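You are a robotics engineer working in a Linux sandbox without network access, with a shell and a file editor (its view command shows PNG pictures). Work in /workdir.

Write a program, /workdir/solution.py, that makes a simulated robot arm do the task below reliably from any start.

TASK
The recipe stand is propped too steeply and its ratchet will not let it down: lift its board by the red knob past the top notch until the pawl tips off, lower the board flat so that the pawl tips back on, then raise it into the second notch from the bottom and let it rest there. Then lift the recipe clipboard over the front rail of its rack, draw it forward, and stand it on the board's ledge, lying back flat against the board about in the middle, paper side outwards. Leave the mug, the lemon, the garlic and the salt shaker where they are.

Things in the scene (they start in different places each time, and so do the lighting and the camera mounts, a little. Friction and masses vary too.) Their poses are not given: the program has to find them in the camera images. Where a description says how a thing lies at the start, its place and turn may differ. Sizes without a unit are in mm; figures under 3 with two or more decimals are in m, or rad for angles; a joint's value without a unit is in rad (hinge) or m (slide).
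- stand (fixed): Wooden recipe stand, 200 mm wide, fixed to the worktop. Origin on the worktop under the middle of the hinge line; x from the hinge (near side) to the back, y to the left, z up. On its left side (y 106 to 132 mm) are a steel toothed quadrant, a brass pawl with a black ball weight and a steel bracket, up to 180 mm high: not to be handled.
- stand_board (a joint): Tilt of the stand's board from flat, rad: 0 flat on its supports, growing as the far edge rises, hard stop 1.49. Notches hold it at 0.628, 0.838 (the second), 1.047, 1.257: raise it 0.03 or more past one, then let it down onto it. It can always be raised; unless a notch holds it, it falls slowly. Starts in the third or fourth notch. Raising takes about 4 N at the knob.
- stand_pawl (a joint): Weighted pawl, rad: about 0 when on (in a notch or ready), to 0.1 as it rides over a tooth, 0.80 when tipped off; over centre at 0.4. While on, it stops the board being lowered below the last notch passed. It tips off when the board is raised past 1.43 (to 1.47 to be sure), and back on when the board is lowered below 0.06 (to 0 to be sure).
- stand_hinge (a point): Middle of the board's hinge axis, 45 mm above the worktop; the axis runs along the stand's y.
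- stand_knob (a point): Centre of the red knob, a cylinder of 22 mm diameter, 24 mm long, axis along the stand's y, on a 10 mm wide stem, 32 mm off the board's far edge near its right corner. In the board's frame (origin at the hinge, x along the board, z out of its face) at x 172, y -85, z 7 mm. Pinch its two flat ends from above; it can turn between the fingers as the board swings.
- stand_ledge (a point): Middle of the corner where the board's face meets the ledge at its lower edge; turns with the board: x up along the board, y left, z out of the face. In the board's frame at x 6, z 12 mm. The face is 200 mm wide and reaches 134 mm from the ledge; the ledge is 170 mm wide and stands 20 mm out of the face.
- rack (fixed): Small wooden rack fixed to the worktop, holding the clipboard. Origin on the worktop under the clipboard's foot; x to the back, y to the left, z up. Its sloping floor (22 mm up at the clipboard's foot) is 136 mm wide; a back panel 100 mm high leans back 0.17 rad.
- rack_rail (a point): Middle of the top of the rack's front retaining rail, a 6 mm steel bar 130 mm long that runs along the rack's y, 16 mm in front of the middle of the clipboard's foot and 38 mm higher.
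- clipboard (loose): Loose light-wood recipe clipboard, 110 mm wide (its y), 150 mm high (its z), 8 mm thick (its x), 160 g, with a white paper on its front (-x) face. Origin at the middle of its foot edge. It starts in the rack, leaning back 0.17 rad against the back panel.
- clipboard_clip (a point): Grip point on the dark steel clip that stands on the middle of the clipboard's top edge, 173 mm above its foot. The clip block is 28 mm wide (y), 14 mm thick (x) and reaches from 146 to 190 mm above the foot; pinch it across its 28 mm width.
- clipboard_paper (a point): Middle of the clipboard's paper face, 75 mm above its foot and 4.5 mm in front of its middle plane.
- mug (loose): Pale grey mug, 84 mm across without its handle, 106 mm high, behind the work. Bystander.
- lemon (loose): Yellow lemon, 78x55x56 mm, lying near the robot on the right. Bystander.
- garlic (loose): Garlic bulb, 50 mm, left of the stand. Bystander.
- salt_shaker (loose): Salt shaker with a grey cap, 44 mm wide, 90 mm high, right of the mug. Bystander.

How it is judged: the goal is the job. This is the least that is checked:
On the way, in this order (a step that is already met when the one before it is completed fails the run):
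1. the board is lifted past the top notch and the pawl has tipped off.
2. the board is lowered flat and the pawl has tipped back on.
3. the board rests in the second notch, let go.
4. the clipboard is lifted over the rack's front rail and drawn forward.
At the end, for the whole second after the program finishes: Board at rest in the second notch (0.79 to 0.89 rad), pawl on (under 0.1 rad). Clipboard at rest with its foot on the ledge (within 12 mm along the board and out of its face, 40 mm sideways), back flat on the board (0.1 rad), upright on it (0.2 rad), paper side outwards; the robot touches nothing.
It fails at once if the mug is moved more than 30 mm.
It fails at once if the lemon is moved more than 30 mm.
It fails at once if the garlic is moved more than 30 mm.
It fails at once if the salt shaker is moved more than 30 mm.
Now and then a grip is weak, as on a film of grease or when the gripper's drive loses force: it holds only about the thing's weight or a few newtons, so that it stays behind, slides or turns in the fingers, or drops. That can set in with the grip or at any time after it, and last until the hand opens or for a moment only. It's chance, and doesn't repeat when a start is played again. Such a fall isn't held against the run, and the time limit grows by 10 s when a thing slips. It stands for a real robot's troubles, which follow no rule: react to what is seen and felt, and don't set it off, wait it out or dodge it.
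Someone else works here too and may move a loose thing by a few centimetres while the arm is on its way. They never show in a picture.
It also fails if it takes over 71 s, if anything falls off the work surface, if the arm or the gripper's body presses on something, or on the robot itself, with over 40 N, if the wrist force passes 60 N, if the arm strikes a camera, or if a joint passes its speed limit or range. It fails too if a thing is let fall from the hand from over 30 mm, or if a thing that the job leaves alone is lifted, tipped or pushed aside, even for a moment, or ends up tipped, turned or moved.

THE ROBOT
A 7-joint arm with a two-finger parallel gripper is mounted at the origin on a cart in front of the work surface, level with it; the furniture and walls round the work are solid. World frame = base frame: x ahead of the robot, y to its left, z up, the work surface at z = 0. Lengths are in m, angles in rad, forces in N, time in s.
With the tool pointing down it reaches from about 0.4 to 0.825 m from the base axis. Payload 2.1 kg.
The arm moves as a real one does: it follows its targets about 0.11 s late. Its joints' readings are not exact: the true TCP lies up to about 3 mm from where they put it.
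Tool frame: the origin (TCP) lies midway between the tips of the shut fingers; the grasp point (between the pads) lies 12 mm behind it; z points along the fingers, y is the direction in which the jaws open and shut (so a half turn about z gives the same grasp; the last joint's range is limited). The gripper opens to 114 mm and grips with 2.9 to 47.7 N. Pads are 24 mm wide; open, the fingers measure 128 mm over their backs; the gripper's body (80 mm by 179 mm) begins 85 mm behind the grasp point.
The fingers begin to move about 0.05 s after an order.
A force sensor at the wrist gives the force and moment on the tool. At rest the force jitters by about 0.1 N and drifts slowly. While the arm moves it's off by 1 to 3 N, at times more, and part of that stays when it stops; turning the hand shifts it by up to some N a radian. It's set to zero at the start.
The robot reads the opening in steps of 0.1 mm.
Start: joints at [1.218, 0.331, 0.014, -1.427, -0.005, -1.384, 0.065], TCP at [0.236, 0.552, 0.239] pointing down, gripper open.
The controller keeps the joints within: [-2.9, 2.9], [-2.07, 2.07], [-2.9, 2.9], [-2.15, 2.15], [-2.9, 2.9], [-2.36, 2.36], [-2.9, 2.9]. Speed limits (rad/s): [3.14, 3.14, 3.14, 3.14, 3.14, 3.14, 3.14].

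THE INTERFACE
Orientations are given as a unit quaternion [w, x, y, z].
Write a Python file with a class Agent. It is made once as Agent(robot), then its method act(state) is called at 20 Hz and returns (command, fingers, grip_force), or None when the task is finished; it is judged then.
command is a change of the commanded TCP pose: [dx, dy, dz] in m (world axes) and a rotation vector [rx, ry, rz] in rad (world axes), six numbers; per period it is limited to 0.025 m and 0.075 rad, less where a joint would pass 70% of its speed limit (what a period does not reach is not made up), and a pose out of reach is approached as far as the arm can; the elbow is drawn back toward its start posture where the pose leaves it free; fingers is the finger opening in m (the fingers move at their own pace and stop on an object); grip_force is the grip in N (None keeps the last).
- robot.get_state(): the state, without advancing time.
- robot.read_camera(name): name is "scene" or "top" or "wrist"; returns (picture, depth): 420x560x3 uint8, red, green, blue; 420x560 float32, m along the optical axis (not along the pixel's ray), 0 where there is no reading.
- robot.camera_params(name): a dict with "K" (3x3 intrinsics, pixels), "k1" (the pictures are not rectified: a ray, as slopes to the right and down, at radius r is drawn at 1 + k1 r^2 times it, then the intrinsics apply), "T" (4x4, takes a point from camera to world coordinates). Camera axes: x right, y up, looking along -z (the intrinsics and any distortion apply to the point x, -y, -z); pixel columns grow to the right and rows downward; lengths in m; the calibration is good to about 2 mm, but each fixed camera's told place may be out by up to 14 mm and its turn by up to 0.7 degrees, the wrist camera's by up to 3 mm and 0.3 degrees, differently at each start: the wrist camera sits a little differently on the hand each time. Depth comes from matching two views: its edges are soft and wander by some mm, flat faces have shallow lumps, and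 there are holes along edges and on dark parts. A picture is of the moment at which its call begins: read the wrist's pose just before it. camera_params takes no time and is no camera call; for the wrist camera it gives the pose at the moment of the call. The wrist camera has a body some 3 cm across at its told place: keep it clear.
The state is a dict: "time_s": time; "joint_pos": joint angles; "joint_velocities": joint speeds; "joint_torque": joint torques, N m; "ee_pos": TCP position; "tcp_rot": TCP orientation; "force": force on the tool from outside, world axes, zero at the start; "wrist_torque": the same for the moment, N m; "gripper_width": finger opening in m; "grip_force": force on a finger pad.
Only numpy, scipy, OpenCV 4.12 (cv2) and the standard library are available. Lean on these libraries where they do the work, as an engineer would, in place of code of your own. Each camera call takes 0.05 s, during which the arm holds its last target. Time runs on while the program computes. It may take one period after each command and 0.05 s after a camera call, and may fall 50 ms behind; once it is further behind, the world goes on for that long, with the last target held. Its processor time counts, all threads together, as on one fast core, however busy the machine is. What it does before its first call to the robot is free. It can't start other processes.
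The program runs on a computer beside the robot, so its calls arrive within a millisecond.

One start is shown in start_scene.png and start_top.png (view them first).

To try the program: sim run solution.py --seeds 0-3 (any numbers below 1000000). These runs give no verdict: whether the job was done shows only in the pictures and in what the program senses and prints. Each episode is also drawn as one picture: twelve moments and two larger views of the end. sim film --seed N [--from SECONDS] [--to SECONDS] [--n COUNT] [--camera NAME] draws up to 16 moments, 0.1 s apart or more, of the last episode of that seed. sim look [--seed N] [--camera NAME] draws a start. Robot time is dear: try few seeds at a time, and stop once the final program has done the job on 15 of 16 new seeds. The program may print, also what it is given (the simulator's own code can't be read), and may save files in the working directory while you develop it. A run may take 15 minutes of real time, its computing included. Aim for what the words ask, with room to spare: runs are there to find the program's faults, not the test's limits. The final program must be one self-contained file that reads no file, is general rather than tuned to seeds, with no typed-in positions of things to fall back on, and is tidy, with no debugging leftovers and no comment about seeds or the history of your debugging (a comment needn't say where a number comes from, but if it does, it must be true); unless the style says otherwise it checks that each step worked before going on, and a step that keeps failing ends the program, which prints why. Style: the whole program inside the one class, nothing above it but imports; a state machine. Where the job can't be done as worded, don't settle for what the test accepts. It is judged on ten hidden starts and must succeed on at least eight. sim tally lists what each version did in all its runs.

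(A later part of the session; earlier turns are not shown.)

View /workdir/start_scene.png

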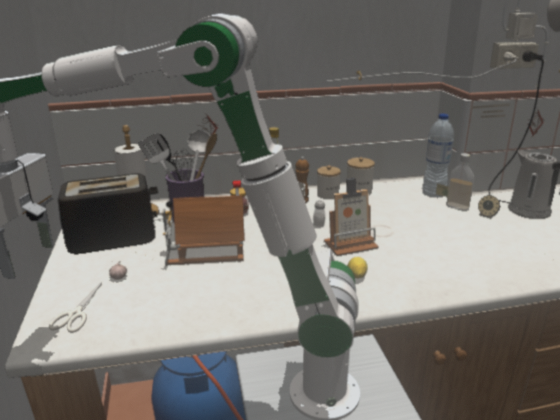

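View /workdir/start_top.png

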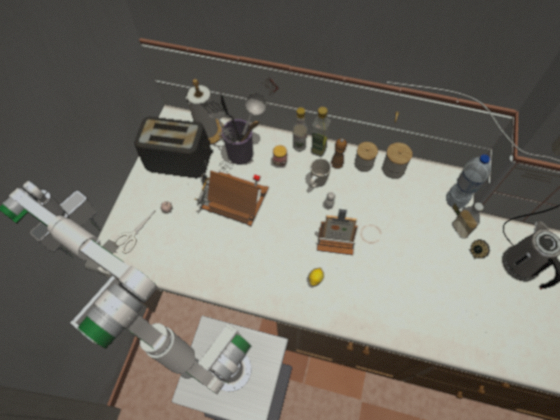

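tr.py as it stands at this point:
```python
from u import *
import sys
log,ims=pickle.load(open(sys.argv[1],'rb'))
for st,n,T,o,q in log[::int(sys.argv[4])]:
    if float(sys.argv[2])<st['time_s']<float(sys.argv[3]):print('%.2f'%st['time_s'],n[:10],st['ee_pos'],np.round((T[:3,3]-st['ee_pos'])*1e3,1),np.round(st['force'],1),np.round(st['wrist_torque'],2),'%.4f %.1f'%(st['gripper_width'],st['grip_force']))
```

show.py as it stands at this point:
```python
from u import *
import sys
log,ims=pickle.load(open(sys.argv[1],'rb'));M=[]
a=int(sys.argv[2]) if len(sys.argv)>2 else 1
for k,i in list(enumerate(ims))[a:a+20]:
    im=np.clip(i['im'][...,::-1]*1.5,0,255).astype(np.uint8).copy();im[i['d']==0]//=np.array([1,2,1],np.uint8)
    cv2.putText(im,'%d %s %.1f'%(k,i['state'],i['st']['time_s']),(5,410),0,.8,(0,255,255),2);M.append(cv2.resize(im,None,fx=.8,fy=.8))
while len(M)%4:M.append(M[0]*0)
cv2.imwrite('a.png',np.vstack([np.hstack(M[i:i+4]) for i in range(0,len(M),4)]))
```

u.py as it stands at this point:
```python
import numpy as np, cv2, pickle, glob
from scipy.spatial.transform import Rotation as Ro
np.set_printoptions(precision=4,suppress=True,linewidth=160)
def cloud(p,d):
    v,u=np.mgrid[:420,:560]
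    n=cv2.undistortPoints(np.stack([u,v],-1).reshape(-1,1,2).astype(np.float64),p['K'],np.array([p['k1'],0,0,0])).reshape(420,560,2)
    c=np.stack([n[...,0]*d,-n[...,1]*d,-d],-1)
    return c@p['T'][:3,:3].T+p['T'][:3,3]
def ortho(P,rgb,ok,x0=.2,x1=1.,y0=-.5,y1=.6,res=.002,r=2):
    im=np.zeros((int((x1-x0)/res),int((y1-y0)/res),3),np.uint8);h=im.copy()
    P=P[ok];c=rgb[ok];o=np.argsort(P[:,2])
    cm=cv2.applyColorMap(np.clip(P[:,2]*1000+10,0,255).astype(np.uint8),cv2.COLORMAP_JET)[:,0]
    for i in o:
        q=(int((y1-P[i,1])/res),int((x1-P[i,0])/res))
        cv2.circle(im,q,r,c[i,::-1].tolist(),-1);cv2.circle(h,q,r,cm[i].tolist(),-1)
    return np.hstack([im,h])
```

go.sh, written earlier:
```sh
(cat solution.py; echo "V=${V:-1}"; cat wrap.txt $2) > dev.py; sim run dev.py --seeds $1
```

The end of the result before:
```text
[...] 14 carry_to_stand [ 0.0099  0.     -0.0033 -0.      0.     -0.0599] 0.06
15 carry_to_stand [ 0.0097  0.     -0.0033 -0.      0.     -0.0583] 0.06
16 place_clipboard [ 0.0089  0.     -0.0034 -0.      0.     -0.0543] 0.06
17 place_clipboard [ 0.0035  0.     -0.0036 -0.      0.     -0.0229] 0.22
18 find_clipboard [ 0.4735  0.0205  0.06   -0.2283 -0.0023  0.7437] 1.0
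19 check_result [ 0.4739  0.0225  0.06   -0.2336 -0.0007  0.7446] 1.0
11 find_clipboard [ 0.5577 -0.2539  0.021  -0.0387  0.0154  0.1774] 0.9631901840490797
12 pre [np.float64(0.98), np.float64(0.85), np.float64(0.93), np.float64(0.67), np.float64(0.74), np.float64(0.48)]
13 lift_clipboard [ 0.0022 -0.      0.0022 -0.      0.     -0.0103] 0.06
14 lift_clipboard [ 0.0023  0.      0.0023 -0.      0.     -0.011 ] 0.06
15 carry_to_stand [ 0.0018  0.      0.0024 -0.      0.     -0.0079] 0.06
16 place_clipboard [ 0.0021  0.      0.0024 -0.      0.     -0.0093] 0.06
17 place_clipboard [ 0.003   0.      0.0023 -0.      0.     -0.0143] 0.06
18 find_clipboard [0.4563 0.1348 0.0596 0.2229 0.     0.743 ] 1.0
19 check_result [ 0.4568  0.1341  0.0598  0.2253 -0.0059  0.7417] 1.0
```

```bash
cd /workdir; sh go.sh 2-7 | grep -v "knob tilt" | cut -c1-190
```

```text
seed 2: ran (35.2 s, 0.45 s of it while the program computed)
  peaks (forces smoothed over 0.04 s; joint_speed as a share of its limit): {'wrist_N': 8.15, 'joint_speed': 0.38}
  printed:
    3.90 end survey peakF 3.8 tilt 1.047 q [ 0.5   0.08 -0.19 -1.62  0.01 -1.45  0.32]
    6.55 end grasp_knob peakF 3.3 tilt 1.047 q [ 0.28  0.24 -0.13 -1.68  0.03 -1.22  0.34]
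    7.90 end tip_pawl_off peakF 6.3 tilt 1.455 q [ 0.32  0.09 -0.11 -1.81  0.01 -1.24  0.42]
    10.80 end lower_flat peakF 5.4 tilt 0.002 q [ 0.14  0.53 -0.04 -1.62  0.02 -0.99  0.3 ]
    14.40 end set_notch peakF 8.4 tilt 0.84 q [ 0.18  0.29 -0.03 -1.66  0.01 -1.19  0.35]
    16.90 end check_board peakF 2.4 tilt 0.838 q [ 0.27  0.14 -0.01 -1.59  0.   -1.41  0.47]
       detect [ 0.5785 -0.3426  0.021  -0.1702 -0.0137  0.1811] 0.96 0.15s 
    18.85 end find_clipboard peakF 3.8 tilt 0.838 q [-0.45  0.34 -0.13 -1.3   0.09 -1.43 -0.58]
    21.73 end grasp_clip peakF 1.9 tilt 0.838 q [-0.46  0.57 -0.   -1.21 -0.01 -1.35 -0.28]
       inhand [ 0.0046  0.      0.0003 -0.      0.     -0.0293]
       inhand [ 0.0069  0.     -0.0003 -0.      0.     -0.035 ]
       inhand [ 0.0004  0.      0.     -0.      0.     -0.0027]
    24.18 end lift_clipboard peakF 2.6 tilt 0.838 q [-0.49  0.42  0.01 -1.28 -0.04 -1.49 -0.3 ]
       inhand [ 0.0003 -0.      0.0002 -0.      0.     -0.0024]
       inhand [ 0.0003  0.      0.0001 -0.      0.     -0.0028]
    27.78 end carry_to_stand peakF 4.5 tilt 0.838 q [ 0.19  0.12  0.19 -1.64  0.01 -1.43  0.58]
       inhand [ 0.0003 -0.      0.0001 -0.      0.     -0.0031]
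       inhand [ 0.0009 -0.      0.0001 -0.      0.     -0.0065]
    31.08 end place_clipboard peakF 6.6 tilt 0.838 q [ 0.06  0.72  0.2  -1.09  0.14 -1.91  0.46]
    31.93 end withdraw peakF 6.1 tilt 0.838 q [ 0.06  0.69  0.21 -1.02  0.15 -1.99  0.49]
       detect [ 0.4578  0.1547  0.0592 -0.2087 -0.0052  0.7362] 1.0 0.16s ('seat err', array([-0.0001,  0.0017,  0.0013, -0.0058, -0.0018,  0.0034]))
    33.18 end find_clipboard peakF 2.8 tilt 0.838 q [ 0.27  0.08  0.1  -1.62 -0.01 -1.45  0.37]
       detect [ 0.4573  0.1533  0.0591 -0.202  -0.0049  0.7373] 1.0 0.16s ('seat err', array([-0.0002,  0.0002,  0.0012, -0.0006, -0.0061,  0.0045]))
    Done at 33.7 s.
    33.67 end check_result peakF 0.9 tilt 0.838 q [ 0.28  0.08  0.08 -1.62 -0.01 -1.44  0.37]
    d/r_0.13377.pkl hinge [ 0.4644  0.1516  0.043  -0.2056  0.      0.    ]
seed 3: ran (40.61 s, 0.86 s of it while the program computed)
  peaks (forces smoothed over 0.04 s; joint_speed as a share of its limit): {'wrist_N': 7.95, 'joint_speed': 0.45}
  printed:
    4.30 end survey peakF 4.7 tilt 1.047 q [ 0.22  0.21 -0.17 -1.47  0.04 -1.46  0.05]
    6.95 end grasp_knob peakF 3.1 tilt 1.047 q [ 0.02  0.42 -0.05 -1.43  0.02 -1.29 -0.1 ]
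    9.00 end tip_pawl_off peakF 6.8 tilt 1.471 q [ 0.01  0.26 -0.05 -1.6   0.01 -1.27 -0.11]
    11.95 end lower_flat peakF 5.6 tilt 0.009 q [-0.03  0.7   0.04 -1.33 -0.03 -1.11 -0.05]
    15.50 end set_notch peakF 8.8 tilt 0.841 q [-0.03  0.47  0.03 -1.41 -0.02 -1.27 -0.07]
    18.00 end check_board peakF 2.5 tilt 0.838 q [ 0.02  0.3   0.03 -1.4  -0.01 -1.44 -0.01]
       detect [ 0.4513 -0.2076  0.0213 -0.1074 -0.0224  0.1807] 0.98 0.15s 
    19.65 end find_clipboard peakF 2.7 tilt 0.838 q [-0.25 -0.06 -0.2  -1.76  0.02 -1.37 -0.45]
    22.63 end grasp_clip peakF 3.3 tilt 0.838 q [-0.26  0.22 -0.08 -1.71 -0.01 -1.2  -0.22]
       inhand None
    At 23.3 s the clipboard did not come up with the hand; back to 'withdraw'.
    23.33 end lift_clipboard peakF 2.0 tilt 0.838 q [-0.26  0.2  -0.06 -1.63 -0.01 -1.31 -0.22]
    24.38 end withdraw peakF 1.5 tilt 0.838 q [-0.27  0.18 -0.05 -1.55 -0.01 -1.41 -0.21]
       detect [ 0.4502 -0.2065  0.022  -0.113  -0.013   0.1908] 0.92 0.30s ('seat err', array([-0.0451, -0.2324, -0.0926, -0.1443,  0.1113, -0.5327]))
    25.28 end find_clipboard peakF 2.7 tilt 0.838 q [-0.31  0.06 -0.08 -1.64  0.   -1.44 -0.38]
    28.23 end grasp_clip peakF 2.9 tilt 0.838 q [-0.29  0.22 -0.05 -1.71 -0.   -1.21 -0.22]
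       inhand [ 0.0126  0.      0.0013 -0.      0.     -0.0799]
       inhand [-0.0092 -0.      0.0004 -0.      0.      0.0614]
       inhand [ 0.0004 -0.     -0.     -0.      0.     -0.0027]
       inhand [ 0.0007  0.      0.     -0.      0.     -0.0053]
    31.28 end lift_clipboard peakF 4.0 tilt 0.838 q [-0.29  0.04 -0.08 -1.76 -0.02 -1.35 -0.25]
       inhand [-0.0004 -0.     -0.0001 -0.      0.      0.0028]
    33.18 end carry_to_stand peakF 4.3 tilt 0.838 q [ 0.02  0.2   0.13 -1.54 -0.03 -1.4   0.08]
       inhand [ 0.     -0.     -0.0001 -0.      0.      0.0004]
       inhand [ 0.0009 -0.     -0.     -0.      0.     -0.0049]
    36.48 end place_clipboard peakF 3.5 tilt 0.838 q [ 0.04  0.87  0.18 -0.81 -0.08 -2.03  0.11]
    37.33 end withdraw peakF 3.2 tilt 0.838 q [ 0.04  0.86  0.18 -0.72 -0.08 -2.13  0.11]
       detect [ 0.529   0.0356  0.0599  0.0687 -0.0033  0.7417] 1.0 0.18s ('seat err', array([ 0.0003,  0.0038, -0.0008, -0.0021, -0.0026,  0.0089]))
    38.48 end find_clipboard peakF 2.2 tilt 0.838 q [ 0.11  0.21  0.03 -1.47 -0.01 -1.46  0.14]
       detect [ 0.5291  0.0346  0.0601  0.07   -0.0049  0.7416] 1.0 0.18s ('seat err', array([ 0.0002,  0.0028, -0.0006, -0.0022, -0.0046,  0.0088]))
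    Done at 39.0 s.
    39.01 end check_result peakF 0.6 tilt 0.838 q [ 0.11  0.21  0.02 -1.47 -0.   -1.46  0.13]
    d/r_0.11945.pkl hinge [0.5374 0.0324 0.0455 0.0685 0.     0.    ]
seed 4: ran (36.12 s, 0.52 s of it while the program computed)
  peaks (forces smoothed over 0.04 s; joint_speed as a share of its limit): {'wrist_N': 6.87, 'joint_speed': 0.46}
  printed:
    4.40 end survey peakF 4.2 tilt 1.047 q [ 0.19  0.15 -0.2  -1.54  0.03 -1.45 -0.01]
    7.10 end grasp_knob peakF 3.9 tilt 1.047 q [-0.02  0.41 -0.08 -1.46  0.03 -1.28  0.11]
    8.45 end tip_pawl_off peakF 5.9 tilt 1.456 q [-0.    0.25 -0.07 -1.62  0.02 -1.27  0.13]
    11.35 end lower_flat peakF 5.6 tilt 0.006 q [-0.11  0.69  0.03 -1.36 -0.02 -1.1   0.13]
    14.95 end set_notch peakF 7.4 tilt 0.841 q [-0.1   0.45  0.02 -1.43 -0.01 -1.26  0.13]
    17.45 end check_board peakF 2.2 tilt 0.838 q [-0.03  0.29  0.03 -1.4  -0.01 -1.44  0.21]
       detect [ 0.5408 -0.4266  0.0198 -0.122  -0.0154  0.1746] 0.99 0.14s 
    19.35 end find_clipboard peakF 3.7 tilt 0.838 q [-0.67  0.33 -0.08 -1.32  0.08 -1.44 -0.76]
    22.33 end grasp_clip peakF 3.8 tilt 0.838 q [-0.6   0.59  0.03 -1.18 -0.03 -1.36 -0.45]
       inhand [ 0.0123  0.     -0.001  -0.      0.     -0.0687]
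       inhand [-0.0108  0.      0.0004 -0.      0.      0.0674]
       inhand [ 0.001   0.     -0.     -0.      0.     -0.0053]
       inhand [ 0.0005 -0.      0.     -0.      0.     -0.002 ]
    25.38 end lift_clipboard peakF 3.6 tilt 0.838 q [-0.65  0.42  0.02 -1.28 -0.02 -1.44 -0.51]
       inhand [ 0.0001 -0.      0.0002 -0.      0.     -0.0009]
       inhand [-0.0002 -0.      0.0001 -0.      0.      0.0013]
    28.53 end carry_to_stand peakF 4.1 tilt 0.838 q [-0.03  0.22  0.15 -1.52 -0.03 -1.4   0.33]
       inhand [ 0.0003  0.      0.0001 -0.      0.     -0.0021]
       inhand [ 0.0008  0.      0.0001 -0.      0.     -0.0046]
    31.93 end place_clipboard peakF 3.9 tilt 0.838 q [-0.09  0.88  0.22 -0.79 -0.01 -2.02  0.3 ]
    32.78 end withdraw peakF 5.4 tilt 0.838 q [-0.09  0.87  0.23 -0.7  -0.01 -2.12  0.31]
       detect [ 0.5417  0.0176  0.0585 -0.1911 -0.0118  0.7403] 1.0 0.16s ('seat err', array([-0.0015,  0.0007,  0.0021,  0.0038, -0.0192,  0.0075]))
    34.08 end find_clipboard peakF 3.1 tilt 0.838 q [ 0.    0.22  0.08 -1.46 -0.02 -1.47  0.09]
       detect [ 0.5422  0.0193  0.0584 -0.205  -0.008   0.7393] 1.0 0.16s ('seat err', array([-0.0014,  0.0025,  0.0022, -0.004 , -0.0071,  0.0064]))
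    Done at 34.6 s.
    34.58 end check_result peakF 0.9 tilt 0.838 q [ 0.01  0.22  0.08 -1.46 -0.02 -1.47  0.09]
    d/r_0.12323.pkl hinge [ 0.5489  0.0153  0.0407 -0.2068  0.      0.    ]
seed 5: ran (35.27 s, 0.57 s of it while the program computed)
  peaks (forces smoothed over 0.04 s; joint_speed as a share of its limit): {'wrist_N': 7.36, 'joint_speed': 0.41}
  printed:
    3.95 end survey peakF 3.9 tilt 1.257 q [ 0.5   0.1  -0.18 -1.59  0.02 -1.45  0.32]
    6.60 end grasp_knob peakF 4.2 tilt 1.257 q [ 0.27  0.29 -0.11 -1.59  0.03 -1.27  0.24]
    7.60 end tip_pawl_off peakF 6.2 tilt 1.463 q [ 0.28  0.21 -0.09 -1.68  0.02 -1.26  0.27]
    10.55 end lower_flat peakF 5.6 tilt 0.013 q [ 0.13  0.64  0.01 -1.44 -0.01 -1.06  0.23]
    14.10 end set_notch peakF 8.2 tilt 0.842 q [ 0.15  0.41  0.01 -1.5  -0.   -1.24  0.25]
    16.65 end check_board peakF 2.3 tilt 0.838 q [ 0.23  0.25  0.02 -1.46 -0.01 -1.43  0.34]
       detect [ 0.586  -0.2578  0.0205  0.0831 -0.0074  0.1717] 1.0 0.15s 
    18.45 end find_clipboard peakF 4.1 tilt 0.838 q [-0.3   0.21 -0.16 -1.48  0.07 -1.39 -0.47]
    21.44 end grasp_clip peakF 3.6 tilt 0.838 q [-0.33  0.5   0.   -1.33 -0.01 -1.31 -0.41]
       inhand [ 0.0116  0.     -0.0002 -0.      0.     -0.0685]
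       inhand [-0.0105  0.      0.0003 -0.      0.      0.0693]
       inhand [ 0.0003  0.     -0.     -0.      0.     -0.0033]
       inhand [-0.0004  0.      0.0001 -0.      0.      0.0021]
    24.49 end lift_clipboard peakF 2.9 tilt 0.838 q [-0.38  0.32 -0.01 -1.42 -0.   -1.4  -0.47]
       inhand [-0.0003  0.      0.0002 -0.      0.      0.0023]
       inhand [-0.0004  0.      0.0001 -0.      0.      0.0016]
    27.54 end carry_to_stand peakF 4.1 tilt 0.838 q [ 0.22  0.2   0.16 -1.55 -0.03 -1.4   0.47]
       inhand [ 0.0001  0.      0.0001 -0.      0.     -0.0012]
       inhand [ 0.0004  0.      0.0001 -0.      0.     -0.0025]
    31.04 end place_clipboard peakF 5.7 tilt 0.838 q [ 0.11  0.81  0.21 -0.9   0.05 -1.96  0.4 ]
    31.89 end withdraw peakF 5.7 tilt 0.838 q [ 0.11  0.8   0.23 -0.82  0.06 -2.05  0.41]
       detect [ 0.5071  0.1565  0.0587 -0.0873 -0.0083  0.7357] 1.0 0.16s ('seat err', array([-0.0007,  0.0014,  0.001 , -0.0054, -0.0063,  0.0029]))
    33.19 end find_clipboard peakF 4.0 tilt 0.838 q [ 0.28  0.19  0.08 -1.49 -0.02 -1.46  0.36]
       detect [ 0.5072  0.1578  0.0589 -0.087  -0.0022  0.7369] 0.99 0.16s ('seat err', array([-0.0009,  0.0027,  0.0011, -0.001 , -0.002 ,  0.0041]))
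    Done at 33.7 s.
    33.68 end check_result peakF 0.9 tilt 0.838 q [ 0.28  0.19  0.07 -1.49 -0.01 -1.46  0.35]
    d/r_0.14629.pkl hinge [ 0.5147  0.1544  0.0423 -0.0875  0.      0.    ]
seed 6: ran (34.6 s, 0.45 s of it while the program computed)
  peaks (forces smoothed over 0.04 s; joint_speed as a share of its limit): {'wrist_N': 7.26, 'joint_speed': 0.36}
  printed:
    3.85 end survey peakF 4.6 tilt 1.257 q [ 0.59 -0.04 -0.2  -1.74 -0.01 -1.45  0.39]
    6.50 end grasp_knob peakF 3.6 tilt 1.257 q [ 0.34  0.14 -0.16 -1.77  0.02 -1.24  0.15]
    7.50 end tip_pawl_off peakF 6.1 tilt 1.46 q [ 0.35  0.06 -0.14 -1.85  0.01 -1.24  0.18]
    11.10 end lower_flat peakF 5.9 tilt 0.002 q [ 0.18  0.52 -0.03 -1.65  0.02 -0.98  0.12]
    14.70 end set_notch peakF 7.8 tilt 0.841 q [ 0.21  0.26 -0.04 -1.69  0.01 -1.18  0.15]
    17.20 end check_board peakF 2.9 tilt 0.838 q [ 0.29  0.09 -0.02 -1.65  0.   -1.4   0.25]
       detect [ 0.5723 -0.2776  0.0219 -0.0451 -0.0098  0.1804] 0.95 0.16s 
    19.00 end find_clipboard peakF 3.4 tilt 0.838 q [-0.31  0.24 -0.21 -1.44  0.09 -1.4  -0.52]
    21.93 end grasp_clip peakF 2.3 tilt 0.838 q [-0.35  0.5  -0.03 -1.33  0.   -1.31 -0.33]
       inhand [ 0.0019  0.      0.0029 -0.      0.     -0.0101]
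       inhand [ 0.0022  0.      0.0029 -0.      0.     -0.0126]
    23.93 end lift_clipboard peakF 3.4 tilt 0.838 q [-0.39  0.32 -0.03 -1.43 -0.   -1.39 -0.37]
       inhand [ 0.0024  0.      0.0031 -0.      0.     -0.0143]
       inhand [ 0.0016  0.      0.003  -0.      0.     -0.0083]
    27.03 end carry_to_stand peakF 4.1 tilt 0.838 q [ 0.21  0.01  0.18 -1.75 -0.01 -1.37  0.38]
       inhand [ 0.0023  0.      0.0031 -0.      0.     -0.0127]
       inhand [ 0.003   0.      0.003  -0.      0.     -0.0166]
    30.53 end place_clipboard peakF 4.1 tilt 0.838 q [ 0.17  0.64  0.15 -1.21  0.07 -1.85  0.29]
    31.38 end withdraw peakF 4.3 tilt 0.838 q [ 0.17  0.62  0.15 -1.14  0.08 -1.94  0.3 ]
       detect [ 0.4199  0.1411  0.0612  0.0258 -0.0121  0.75  ] 1.0 0.18s ('seat err', array([-0.0008,  0.0005, -0.0009, -0.0042, -0.0124,  0.0172]))
    32.58 end find_clipboard peakF 2.7 tilt 0.838 q [ 0.35  0.03  0.04 -1.67 -0.   -1.44  0.39]
       detect [ 0.42    0.1409  0.0613  0.0214 -0.0028  0.7501] 1.0 0.17s ('seat err', array([-0.0007,  0.0003, -0.0007, -0.0013, -0.0026,  0.0173]))
    Done at 33.1 s.
    33.08 end check_result peakF 0.6 tilt 0.838 q [ 0.36  0.03  0.03 -1.67 -0.   -1.44  0.39]
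    d/r_0.14205.pkl hinge [0.4289 0.1408 0.0462 0.0206 0.     0.    ]
seed 7: ran (35.41 s, 0.46 s of it while the program computed)
  peaks (forces smoothed over 0.04 s; joint_speed as a share of its limit): {'wrist_N': 7.09, 'joint_speed': 0.45}
  printed:
    4.25 end survey peakF 4.3 tilt 1.047 q [ 0.25  0.2  -0.17 -1.48  0.03 -1.46  0.08]
    6.90 end grasp_knob peakF 3.9 tilt 1.047 q [ 0.04  0.4  -0.07 -1.46  0.02 -1.28  0.11]
    8.95 end tip_pawl_off peakF 6.5 tilt 1.47 q [ 0.06  0.24 -0.06 -1.63  0.01 -1.27  0.13]
    11.90 end lower_flat peakF 5.6 tilt 0.007 q [-0.04  0.68  0.03 -1.37 -0.02 -1.1   0.12]
    15.50 end set_notch peakF 7.6 tilt 0.839 q [-0.03  0.45  0.02 -1.44 -0.01 -1.26  0.13]
    18.00 end check_board peakF 3.0 tilt 0.838 q [ 0.04  0.29  0.03 -1.41 -0.01 -1.44  0.2 ]
       detect [ 0.4584 -0.3356  0.0211  0.1342 -0.0163  0.1793] 0.97 0.16s 
    20.05 end find_clipboard peakF 4.3 tilt 0.838 q [-0.5   0.11 -0.18 -1.58  0.07 -1.39 -0.69]
    22.98 end grasp_clip peakF 3.8 tilt 0.838 q [-0.49  0.34 -0.04 -1.56 -0.   -1.23 -0.66]
       inhand [ 0.0002 -0.      0.0012 -0.      0.     -0.0011]
       inhand [-0.0003  0.      0.0012 -0.      0.      0.0017]
    24.98 end lift_clipboard peakF 4.0 tilt 0.838 q [-0.56  0.19 -0.07 -1.59 -0.   -1.35 -0.75]
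       inhand [-0.0004 -0.      0.0012 -0.      0.      0.0036]
    27.78 end carry_to_stand peakF 3.9 tilt 0.838 q [ 0.04  0.21  0.15 -1.53 -0.04 -1.4   0.32]
       inhand [ 0.0001 -0.      0.0012 -0.      0.      0.0002]
       inhand [-0.0008  0.      0.0012 -0.      0.      0.007 ]
    31.23 end place_clipboard peakF 4.4 tilt 0.838 q [-0.02  0.86  0.21 -0.81 -0.01 -2.01  0.29]
    32.08 end withdraw peakF 5.0 tilt 0.838 q [-0.02  0.86  0.22 -0.72 -0.01 -2.11  0.3 ]
       detect [ 0.536   0.0555  0.0594 -0.1255 -0.0082  0.7409] 1.0 0.18s ('seat err', array([-0.0001,  0.0019, -0.0007, -0.001 , -0.0102,  0.008 ]))
    33.38 end find_clipboard peakF 2.6 tilt 0.838 q [ 0.09  0.21  0.07 -1.46 -0.02 -1.47  0.16]
       detect [ 0.5359  0.0549  0.0593 -0.1213 -0.009   0.7397] 1.0 0.17s ('seat err', array([ 0.0001,  0.0013, -0.0008,  0.0016, -0.0135,  0.0069]))
    Done at 33.9 s.
    33.88 end check_result peakF 1.0 tilt 0.838 q [ 0.09  0.21  0.07 -1.46 -0.01 -1.47  0.16]
    d/r_0.12775.pkl hinge [ 0.544   0.0526  0.0447 -0.1316  0.      0.    ]
seed 2 drawn, picture: /workdir/pics/film_15_2.png
seed 3 drawn, picture: /workdir/pics/film_15_3.png
seed 4 drawn, picture: /workdir/pics/film_15_4.png
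seed 5 drawn, picture: /workdir/pics/film_15_5.png
seed 6 drawn, picture: /workdir/pics/film_15_6.png
seed 7 drawn, picture: /workdir/pics/film_15_7.png
6 run
```

```bash
cd /workdir; python3 tr.py d/r_0.11945.pkl 22.2 23.5 1;  python3 tr.py d/r_0.13377.pkl 21.4 24.3 2; sim film --seed 4 --from 28 --to 33 --n 8 --camera top; python3 show.py d/r_0.13377.pkl 4
```

View /workdir/a.png

```text
22.23 grasp_clip [ 0.4821 -0.2072  0.1773] [ 0.1 -0.2  0.2] [ 0.  -0.5 -0.2] [-0.02 -0.01 -0.  ] 0.0348 0.0
22.28 grasp_clip [ 0.4821 -0.208   0.1775] [0.1 0.7 0.1] [-0.2 -1.7  1. ] [-0.12 -0.   -0.01] 0.0281 1.8
22.33 grasp_clip [ 0.4818 -0.2085  0.1774] [0.4 1.1 0.2] [-0.8 -0.   1.4] [ 0.07 -0.04 -0.03] 0.0281 8.0
22.38 grasp_clip [ 0.4814 -0.2088  0.1773] [0.8 1.4 0.2] [-0.4 -0.3  0.8] [ 0.23 -0.06 -0.01] 0.0281 8.1
22.43 grasp_clip [ 0.4819 -0.2085  0.1773] [0.3 1.1 0.2] [ 0.2 -0.6  1. ] [ 0.12 -0.07 -0.  ] 0.0281 8.0
22.48 grasp_clip [ 0.4821 -0.208   0.1774] [0.1 0.6 0.1] [-0.7 -0.7  3.1] [ 0.23 -0.06 -0.03] 0.0277 45.0
22.53 grasp_clip [ 0.4822 -0.2076  0.1772] [0.  0.2 0.3] [ 0.3 -0.9  1. ] [ 0.09 -0.01 -0.01] 0.0279 12.0
22.58 grasp_clip [ 0.4822 -0.2075  0.1771] [0.  0.1 0.4] [ 0.1 -0.8  0.7] [ 0.07 -0.03 -0.03] 0.0279 9.7
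22.63 grasp_clip [ 0.4821 -0.2075  0.177 ] [0.1 0.1 0.5] [ 0.2 -0.6  0.7] [ 0.09 -0.05 -0.01] 0.0279 9.5
22.68 lift_clipb [ 0.4821 -0.2075  0.177 ] [0.2 0.1 1.2] [ 0.  -0.7  0.7] [ 0.09 -0.05 -0.01] 0.0279 9.4
22.73 lift_clipb [ 0.4821 -0.2075  0.177 ] [0.5 0.1 3.2] [ 0.4 -0.7  0.5] [ 0.08 -0.09 -0.02] 0.0279 9.4
22.78 lift_clipb [ 0.4814 -0.2072  0.177 ] [ 1.5 -0.2  6.4] [ 0.9 -0.5  0.2] [ 0.08 -0.1   0.01] 0.0279 9.4
22.83 lift_clipb [ 0.4799 -0.2064  0.1776] [ 3.6 -0.9 10.1] [ 0.  -0.5 -1.9] [ 0.07 -0.01 -0.01] 0.0279 9.4
22.88 lift_clipb [ 0.4787 -0.2061  0.1802] [ 5.5 -1.2 12.8] [-0.5 -0.6 -1.9] [-0.03  0.   -0.01] 0.0279 9.4
22.93 lift_clipb [ 0.4786 -0.2062  0.1847] [ 6.3 -1.  14.2] [ 0.  -0.8 -0.7] [-0.01  0.03  0.01] 0.0279 9.4
22.98 lift_clipb [ 0.4802 -0.2064  0.1905] [ 5.5 -0.7 14.9] [ 0.2 -0.5 -1.5] [ 0.04 -0.   -0.  ] 0.0279 9.4
23.03 lift_clipb [ 0.4821 -0.2066  0.1971] [ 4.4 -0.4 15.2] [ 1.2 -0.7 -1. ] [ 0.01 -0.02 -0.02] 0.0279 9.4
23.08 lift_clipb [ 0.4839 -0.207   0.2041] [ 3.6 -0.  14.9] [-0.9  0.1 -1.5] [-0.06  0.02  0.  ] 0.0278 9.4
23.13 lift_clipb [ 0.4855 -0.2073  0.2112] [ 2.7  0.3 14.2] [ 0.3 -0.9  0.1] [-0.07  0.02  0.  ] 0.0229 0.0
23.18 lift_clipb [ 0.4873 -0.2073  0.2184] [1.  0.3 7.1] [ 0.4 -0.4  1.5] [-0.01 -0.    0.02] 0.0098 0.0
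23.23 lift_clipb [ 0.4891 -0.2074  0.2234] [-0.9  0.4  2. ] [0.5 0.1 0.9] [-0.  0. -0.] 0.0034 0.0
23.28 lift_clipb [ 0.4897 -0.207   0.2254] [-1.4  0.   0.1] [ 0.5 -0.4  0.1] [ 0.01 -0.01 -0.  ] 0.0012 0.0
23.33 lift_clipb [ 0.4892 -0.2063  0.2256] [-0.9 -0.7 -0.1] [ 0.7 -1.  -0.3] [0.   0.01 0.  ] 0.0005 0.0
23.38 withdraw [ 0.4889 -0.2059  0.2256] [-0.7 -1.1 -0.1] [ 0.3 -0.6 -0.4] [ 0.01  0.01 -0.  ] 0.0005 0.0
23.43 withdraw [ 0.4888 -0.2057  0.2256] [-0.6 -1.3 -0.1] [ 0.4 -0.6 -0.7] [ 0.   -0.   -0.01] 0.0034 0.0
23.48 withdraw [ 0.4887 -0.2058  0.2256] [-0.5 -1.2 -0.1] [ 0.2 -0.2 -0.6] [-0. -0. -0.] 0.0088 0.0
21.43 grasp_clip [ 0.6089 -0.3459  0.1759] [0.3 0.2 1.3] [-0.2 -0.3  1. ] [ 0.05 -0.   -0.03] 0.0281 8.0
21.53 grasp_clip [ 0.6089 -0.3461  0.1758] [0.3 0.4 1.4] [-0.2 -0.2  1.8] [ 0.13 -0.06 -0.05] 0.0281 8.0
21.63 grasp_clip [ 0.609  -0.3457  0.1759] [0.2 0.1 1.3] [-0.2 -0.2  1.1] [ 0.18 -0.07 -0.09] 0.0278 39.0
21.73 grasp_clip [ 0.609  -0.3456  0.1759] [ 0.2 -0.1  1.2] [-0.1 -0.1  0.6] [ 0.17 -0.07 -0.09] 0.0278 38.3
21.83 lift_clipb [ 0.609  -0.3453  0.1761] [ 0.6 -0.3  3.7] [ 0.2 -0.5 -1. ] [ 0.17 -0.06 -0.07] 0.0278 38.3
21.93 lift_clipb [ 0.6078 -0.3445  0.1771] [ 2.6 -1.2 10.3] [-0.3 -1.1 -1.9] [-0.02  0.    0.01] 0.0278 38.3
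22.03 lift_clipb [ 0.6073 -0.3439  0.1844] [ 4.6 -1.9 14.3] [-0.  -0.8 -1.2] [ 0.02 -0.02 -0.01] 0.0278 38.3
22.13 lift_clipb [ 0.6095 -0.3448  0.197 ] [ 4.  -1.2 15. ] [-0.7 -0.9 -0.1] [ 0.   -0.01 -0.  ] 0.0278 38.3
22.23 lift_clipb [ 0.6131 -0.3459  0.2113] [ 2.2 -0.1 14.1] [-0.3 -1.4 -1.6] [-0.    0.02 -0.02] 0.0278 38.3
22.33 lift_clipb [ 0.615  -0.3462  0.225 ] [ 1.6  0.1 11.7] [ 0.1 -0.5 -0.5] [ 0.02 -0.01 -0.01] 0.0278 38.3
22.43 lift_clipb [ 0.6168 -0.3464  0.2364] [0.8 0.2 7.9] [-0.7 -0.5 -1. ] [ 0.   -0.01 -0.  ] 0.0278 38.3
22.53 lift_clipb [ 0.6179 -0.3466  0.2439] [0.  0.4 3. ] [-0.1 -0.6 -1.2] [-0.01 -0.01  0.01] 0.0278 38.3
22.63 lift_clipb [ 0.6181 -0.3465  0.2466] [-0.2  0.3  0.3] [-0.4 -0.5 -1.1] [ 0.01 -0.02 -0.01] 0.0278 38.3
22.73 lift_clipb [ 0.6179 -0.3463  0.2467] [0.1 0.1 0.2] [-0.5 -0.3 -1.2] [-0.01 -0.01 -0.02] 0.0278 38.3
22.88 lift_clipb [ 0.6178 -0.3463  0.247 ] [-3.5  0.7 -0.1] [-0.4 -0.5 -1.7] [ 0.   -0.02  0.  ] 0.0278 38.3
22.98 lift_clipb [ 0.6149 -0.3457  0.2484] [-10.8   1.8  -1.6] [-0.4 -0.7 -1.3] [-0.03 -0.07  0.01] 0.0278 38.3
23.08 lift_clipb [ 0.6052 -0.3429  0.248 ] [-16.2   1.6  -1.2] [ 0.1  0.1 -2.2] [ 0.02 -0.07  0.  ] 0.0278 38.3
23.18 lift_clipb [ 0.5905 -0.3404  0.2482] [-18.9   2.1  -1.4] [ 1.  -0.7 -0.9] [ 0.01 -0.01 -0.01] 0.0277 45.0
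23.28 lift_clipb [ 0.5736 -0.3378  0.2485] [-18.4   2.4  -1.8] [-1.  -0.1 -1. ] [-0.01 -0.02 -0.01] 0.0277 45.0
23.38 lift_clipb [ 0.5572 -0.3353  0.2488] [-15.    2.1  -2.1] [ 0.   0.8 -0.9] [-0.   -0.02  0.  ] 0.0277 45.0
23.48 lift_clipb [ 0.5434 -0.3332  0.2491] [-8.4  1.2 -2.4] [-0.2  0.3 -1.3] [-0.01 -0.    0.03] 0.0277 45.0
23.58 lift_clipb [ 0.5347 -0.3326  0.2487] [-0.5  0.8 -2. ] [-0.3 -0.5 -0.9] [0.02 0.   0.  ] 0.0277 45.0
23.68 lift_clipb [ 0.534  -0.3332  0.2478] [ 0.2  1.4 -1.1] [-0.2 -0.1 -1.1] [ 0.02 -0.02 -0.01] 0.0277 45.0
23.83 lift_clipb [ 0.5346 -0.3326  0.247 ] [-0.6  0.8 -0.2] [-0.5 -0.5 -1.1] [ 0.02 -0.02 -0.01] 0.0277 45.0
23.93 lift_clipb [ 0.5316 -0.3314  0.2475] [ 1.5 -0.2 -0.3] [-1.5 -0.8 -1.9] [ 0.02 -0.01 -0.01] 0.0277 45.0
24.03 lift_clipb [ 0.53   -0.3313  0.2477] [ 3.  -0.3 -0.5] [-0.8 -0.5 -1.6] [ 0.01 -0.01 -0.  ] 0.0277 45.0
24.13 lift_clipb [ 0.5322 -0.3322  0.2475] [ 0.7  0.6 -0.3] [-0.1 -0.1 -0.6] [ 0.  0. -0.] 0.0277 45.0
24.28 carry_to_s [ 0.5325 -0.3317  0.2475] [ 0.1  0.7 -0.2] [-0.3 -0.5 -1.3] [ 0.01 -0.06 -0.  ] 0.0277 45.0
picture: /workdir/pics/part_0_4.png
```

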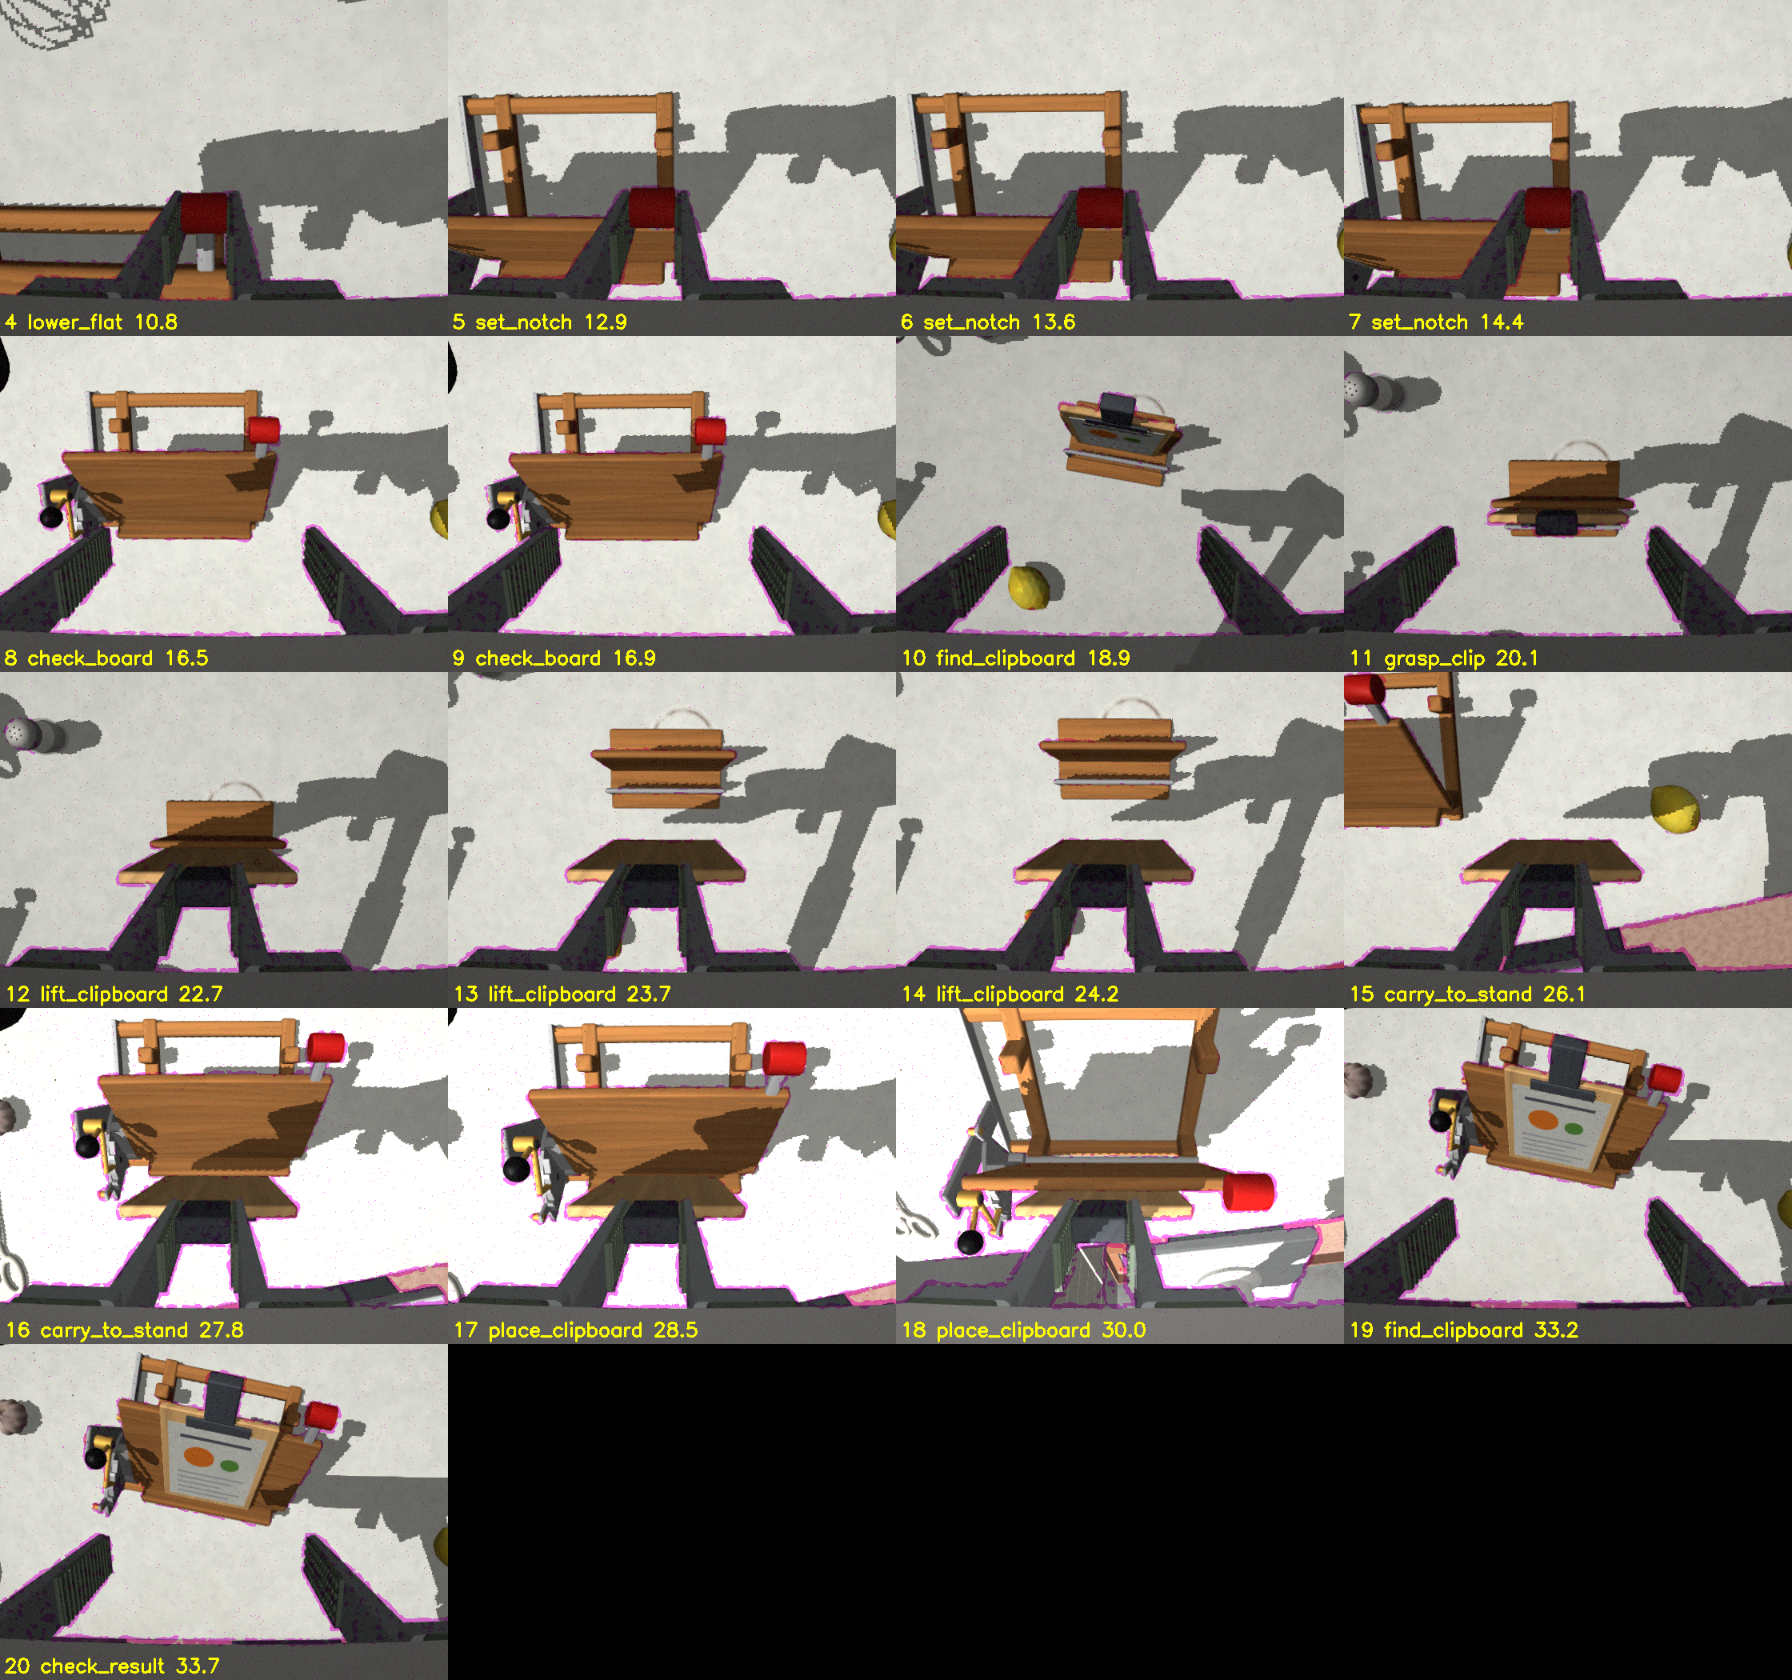

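View /workdir/pics/part_0_4.png

```bash
cd /workdir; cat > weak.py <<'E'
from u import *
import sys
for f in sys.argv[1:]:
    log,ims=pickle.load(open(f,'rb'))
    w=[(round(l[0]['time_s'],2),l[1],round(l[0]['grip_force'],1)) for p,l in zip(log,log[1:]) if p[3]==0 and p[4]==l[4]>10 and l[3]==0 and l[0]['gripper_width']>.02 and l[0]['grip_force']<.95*l[4]]
    print(f,len(w),w[:3],w[-1:])
E
python3 weak.py d/r_*
```

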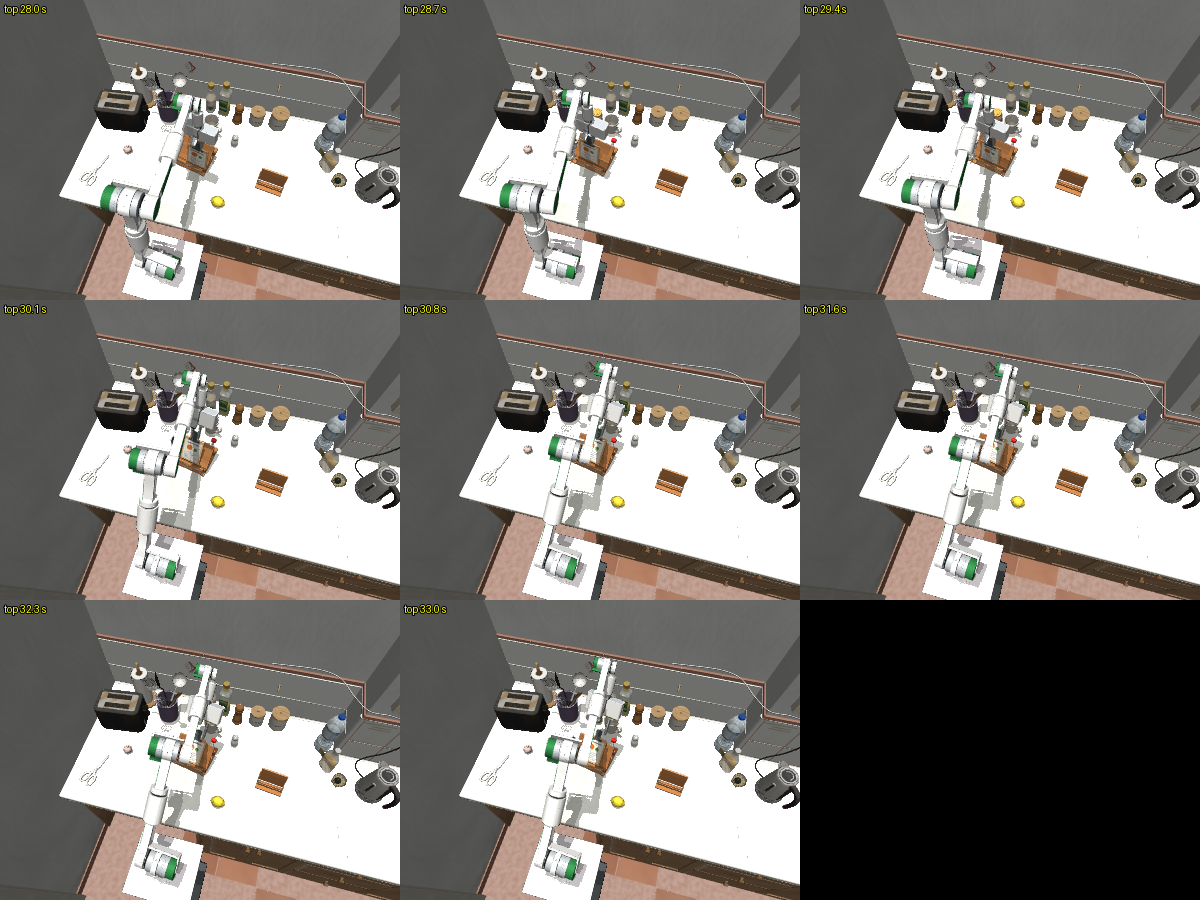

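```text
d/r_0.11694.pkl 2 [(24.01, 'lift_clipboard', 21.9), (24.06, 'lift_clipboard', 15.2)] [(24.06, 'lift_clipboard', 15.2)]
d/r_0.11945.pkl 13 [(22.53, 'grasp_clip', 12.0), (22.58, 'grasp_clip', 9.7), (22.63, 'grasp_clip', 9.5)] [(23.13, 'lift_clipboard', 0.0)]
d/r_0.12323.pkl 0 [] []
d/r_0.12706.pkl 0 [] []
d/r_0.12775.pkl 0 [] []
d/r_0.13377.pkl 29 [(21.63, 'grasp_clip', 39.0), (21.68, 'grasp_clip', 38.4), (21.73, 'grasp_clip', 38.3)] [(23.08, 'lift_clipboard', 38.3)]
d/r_0.14205.pkl 0 [] []
d/r_0.14629.pkl 0 [] []
```

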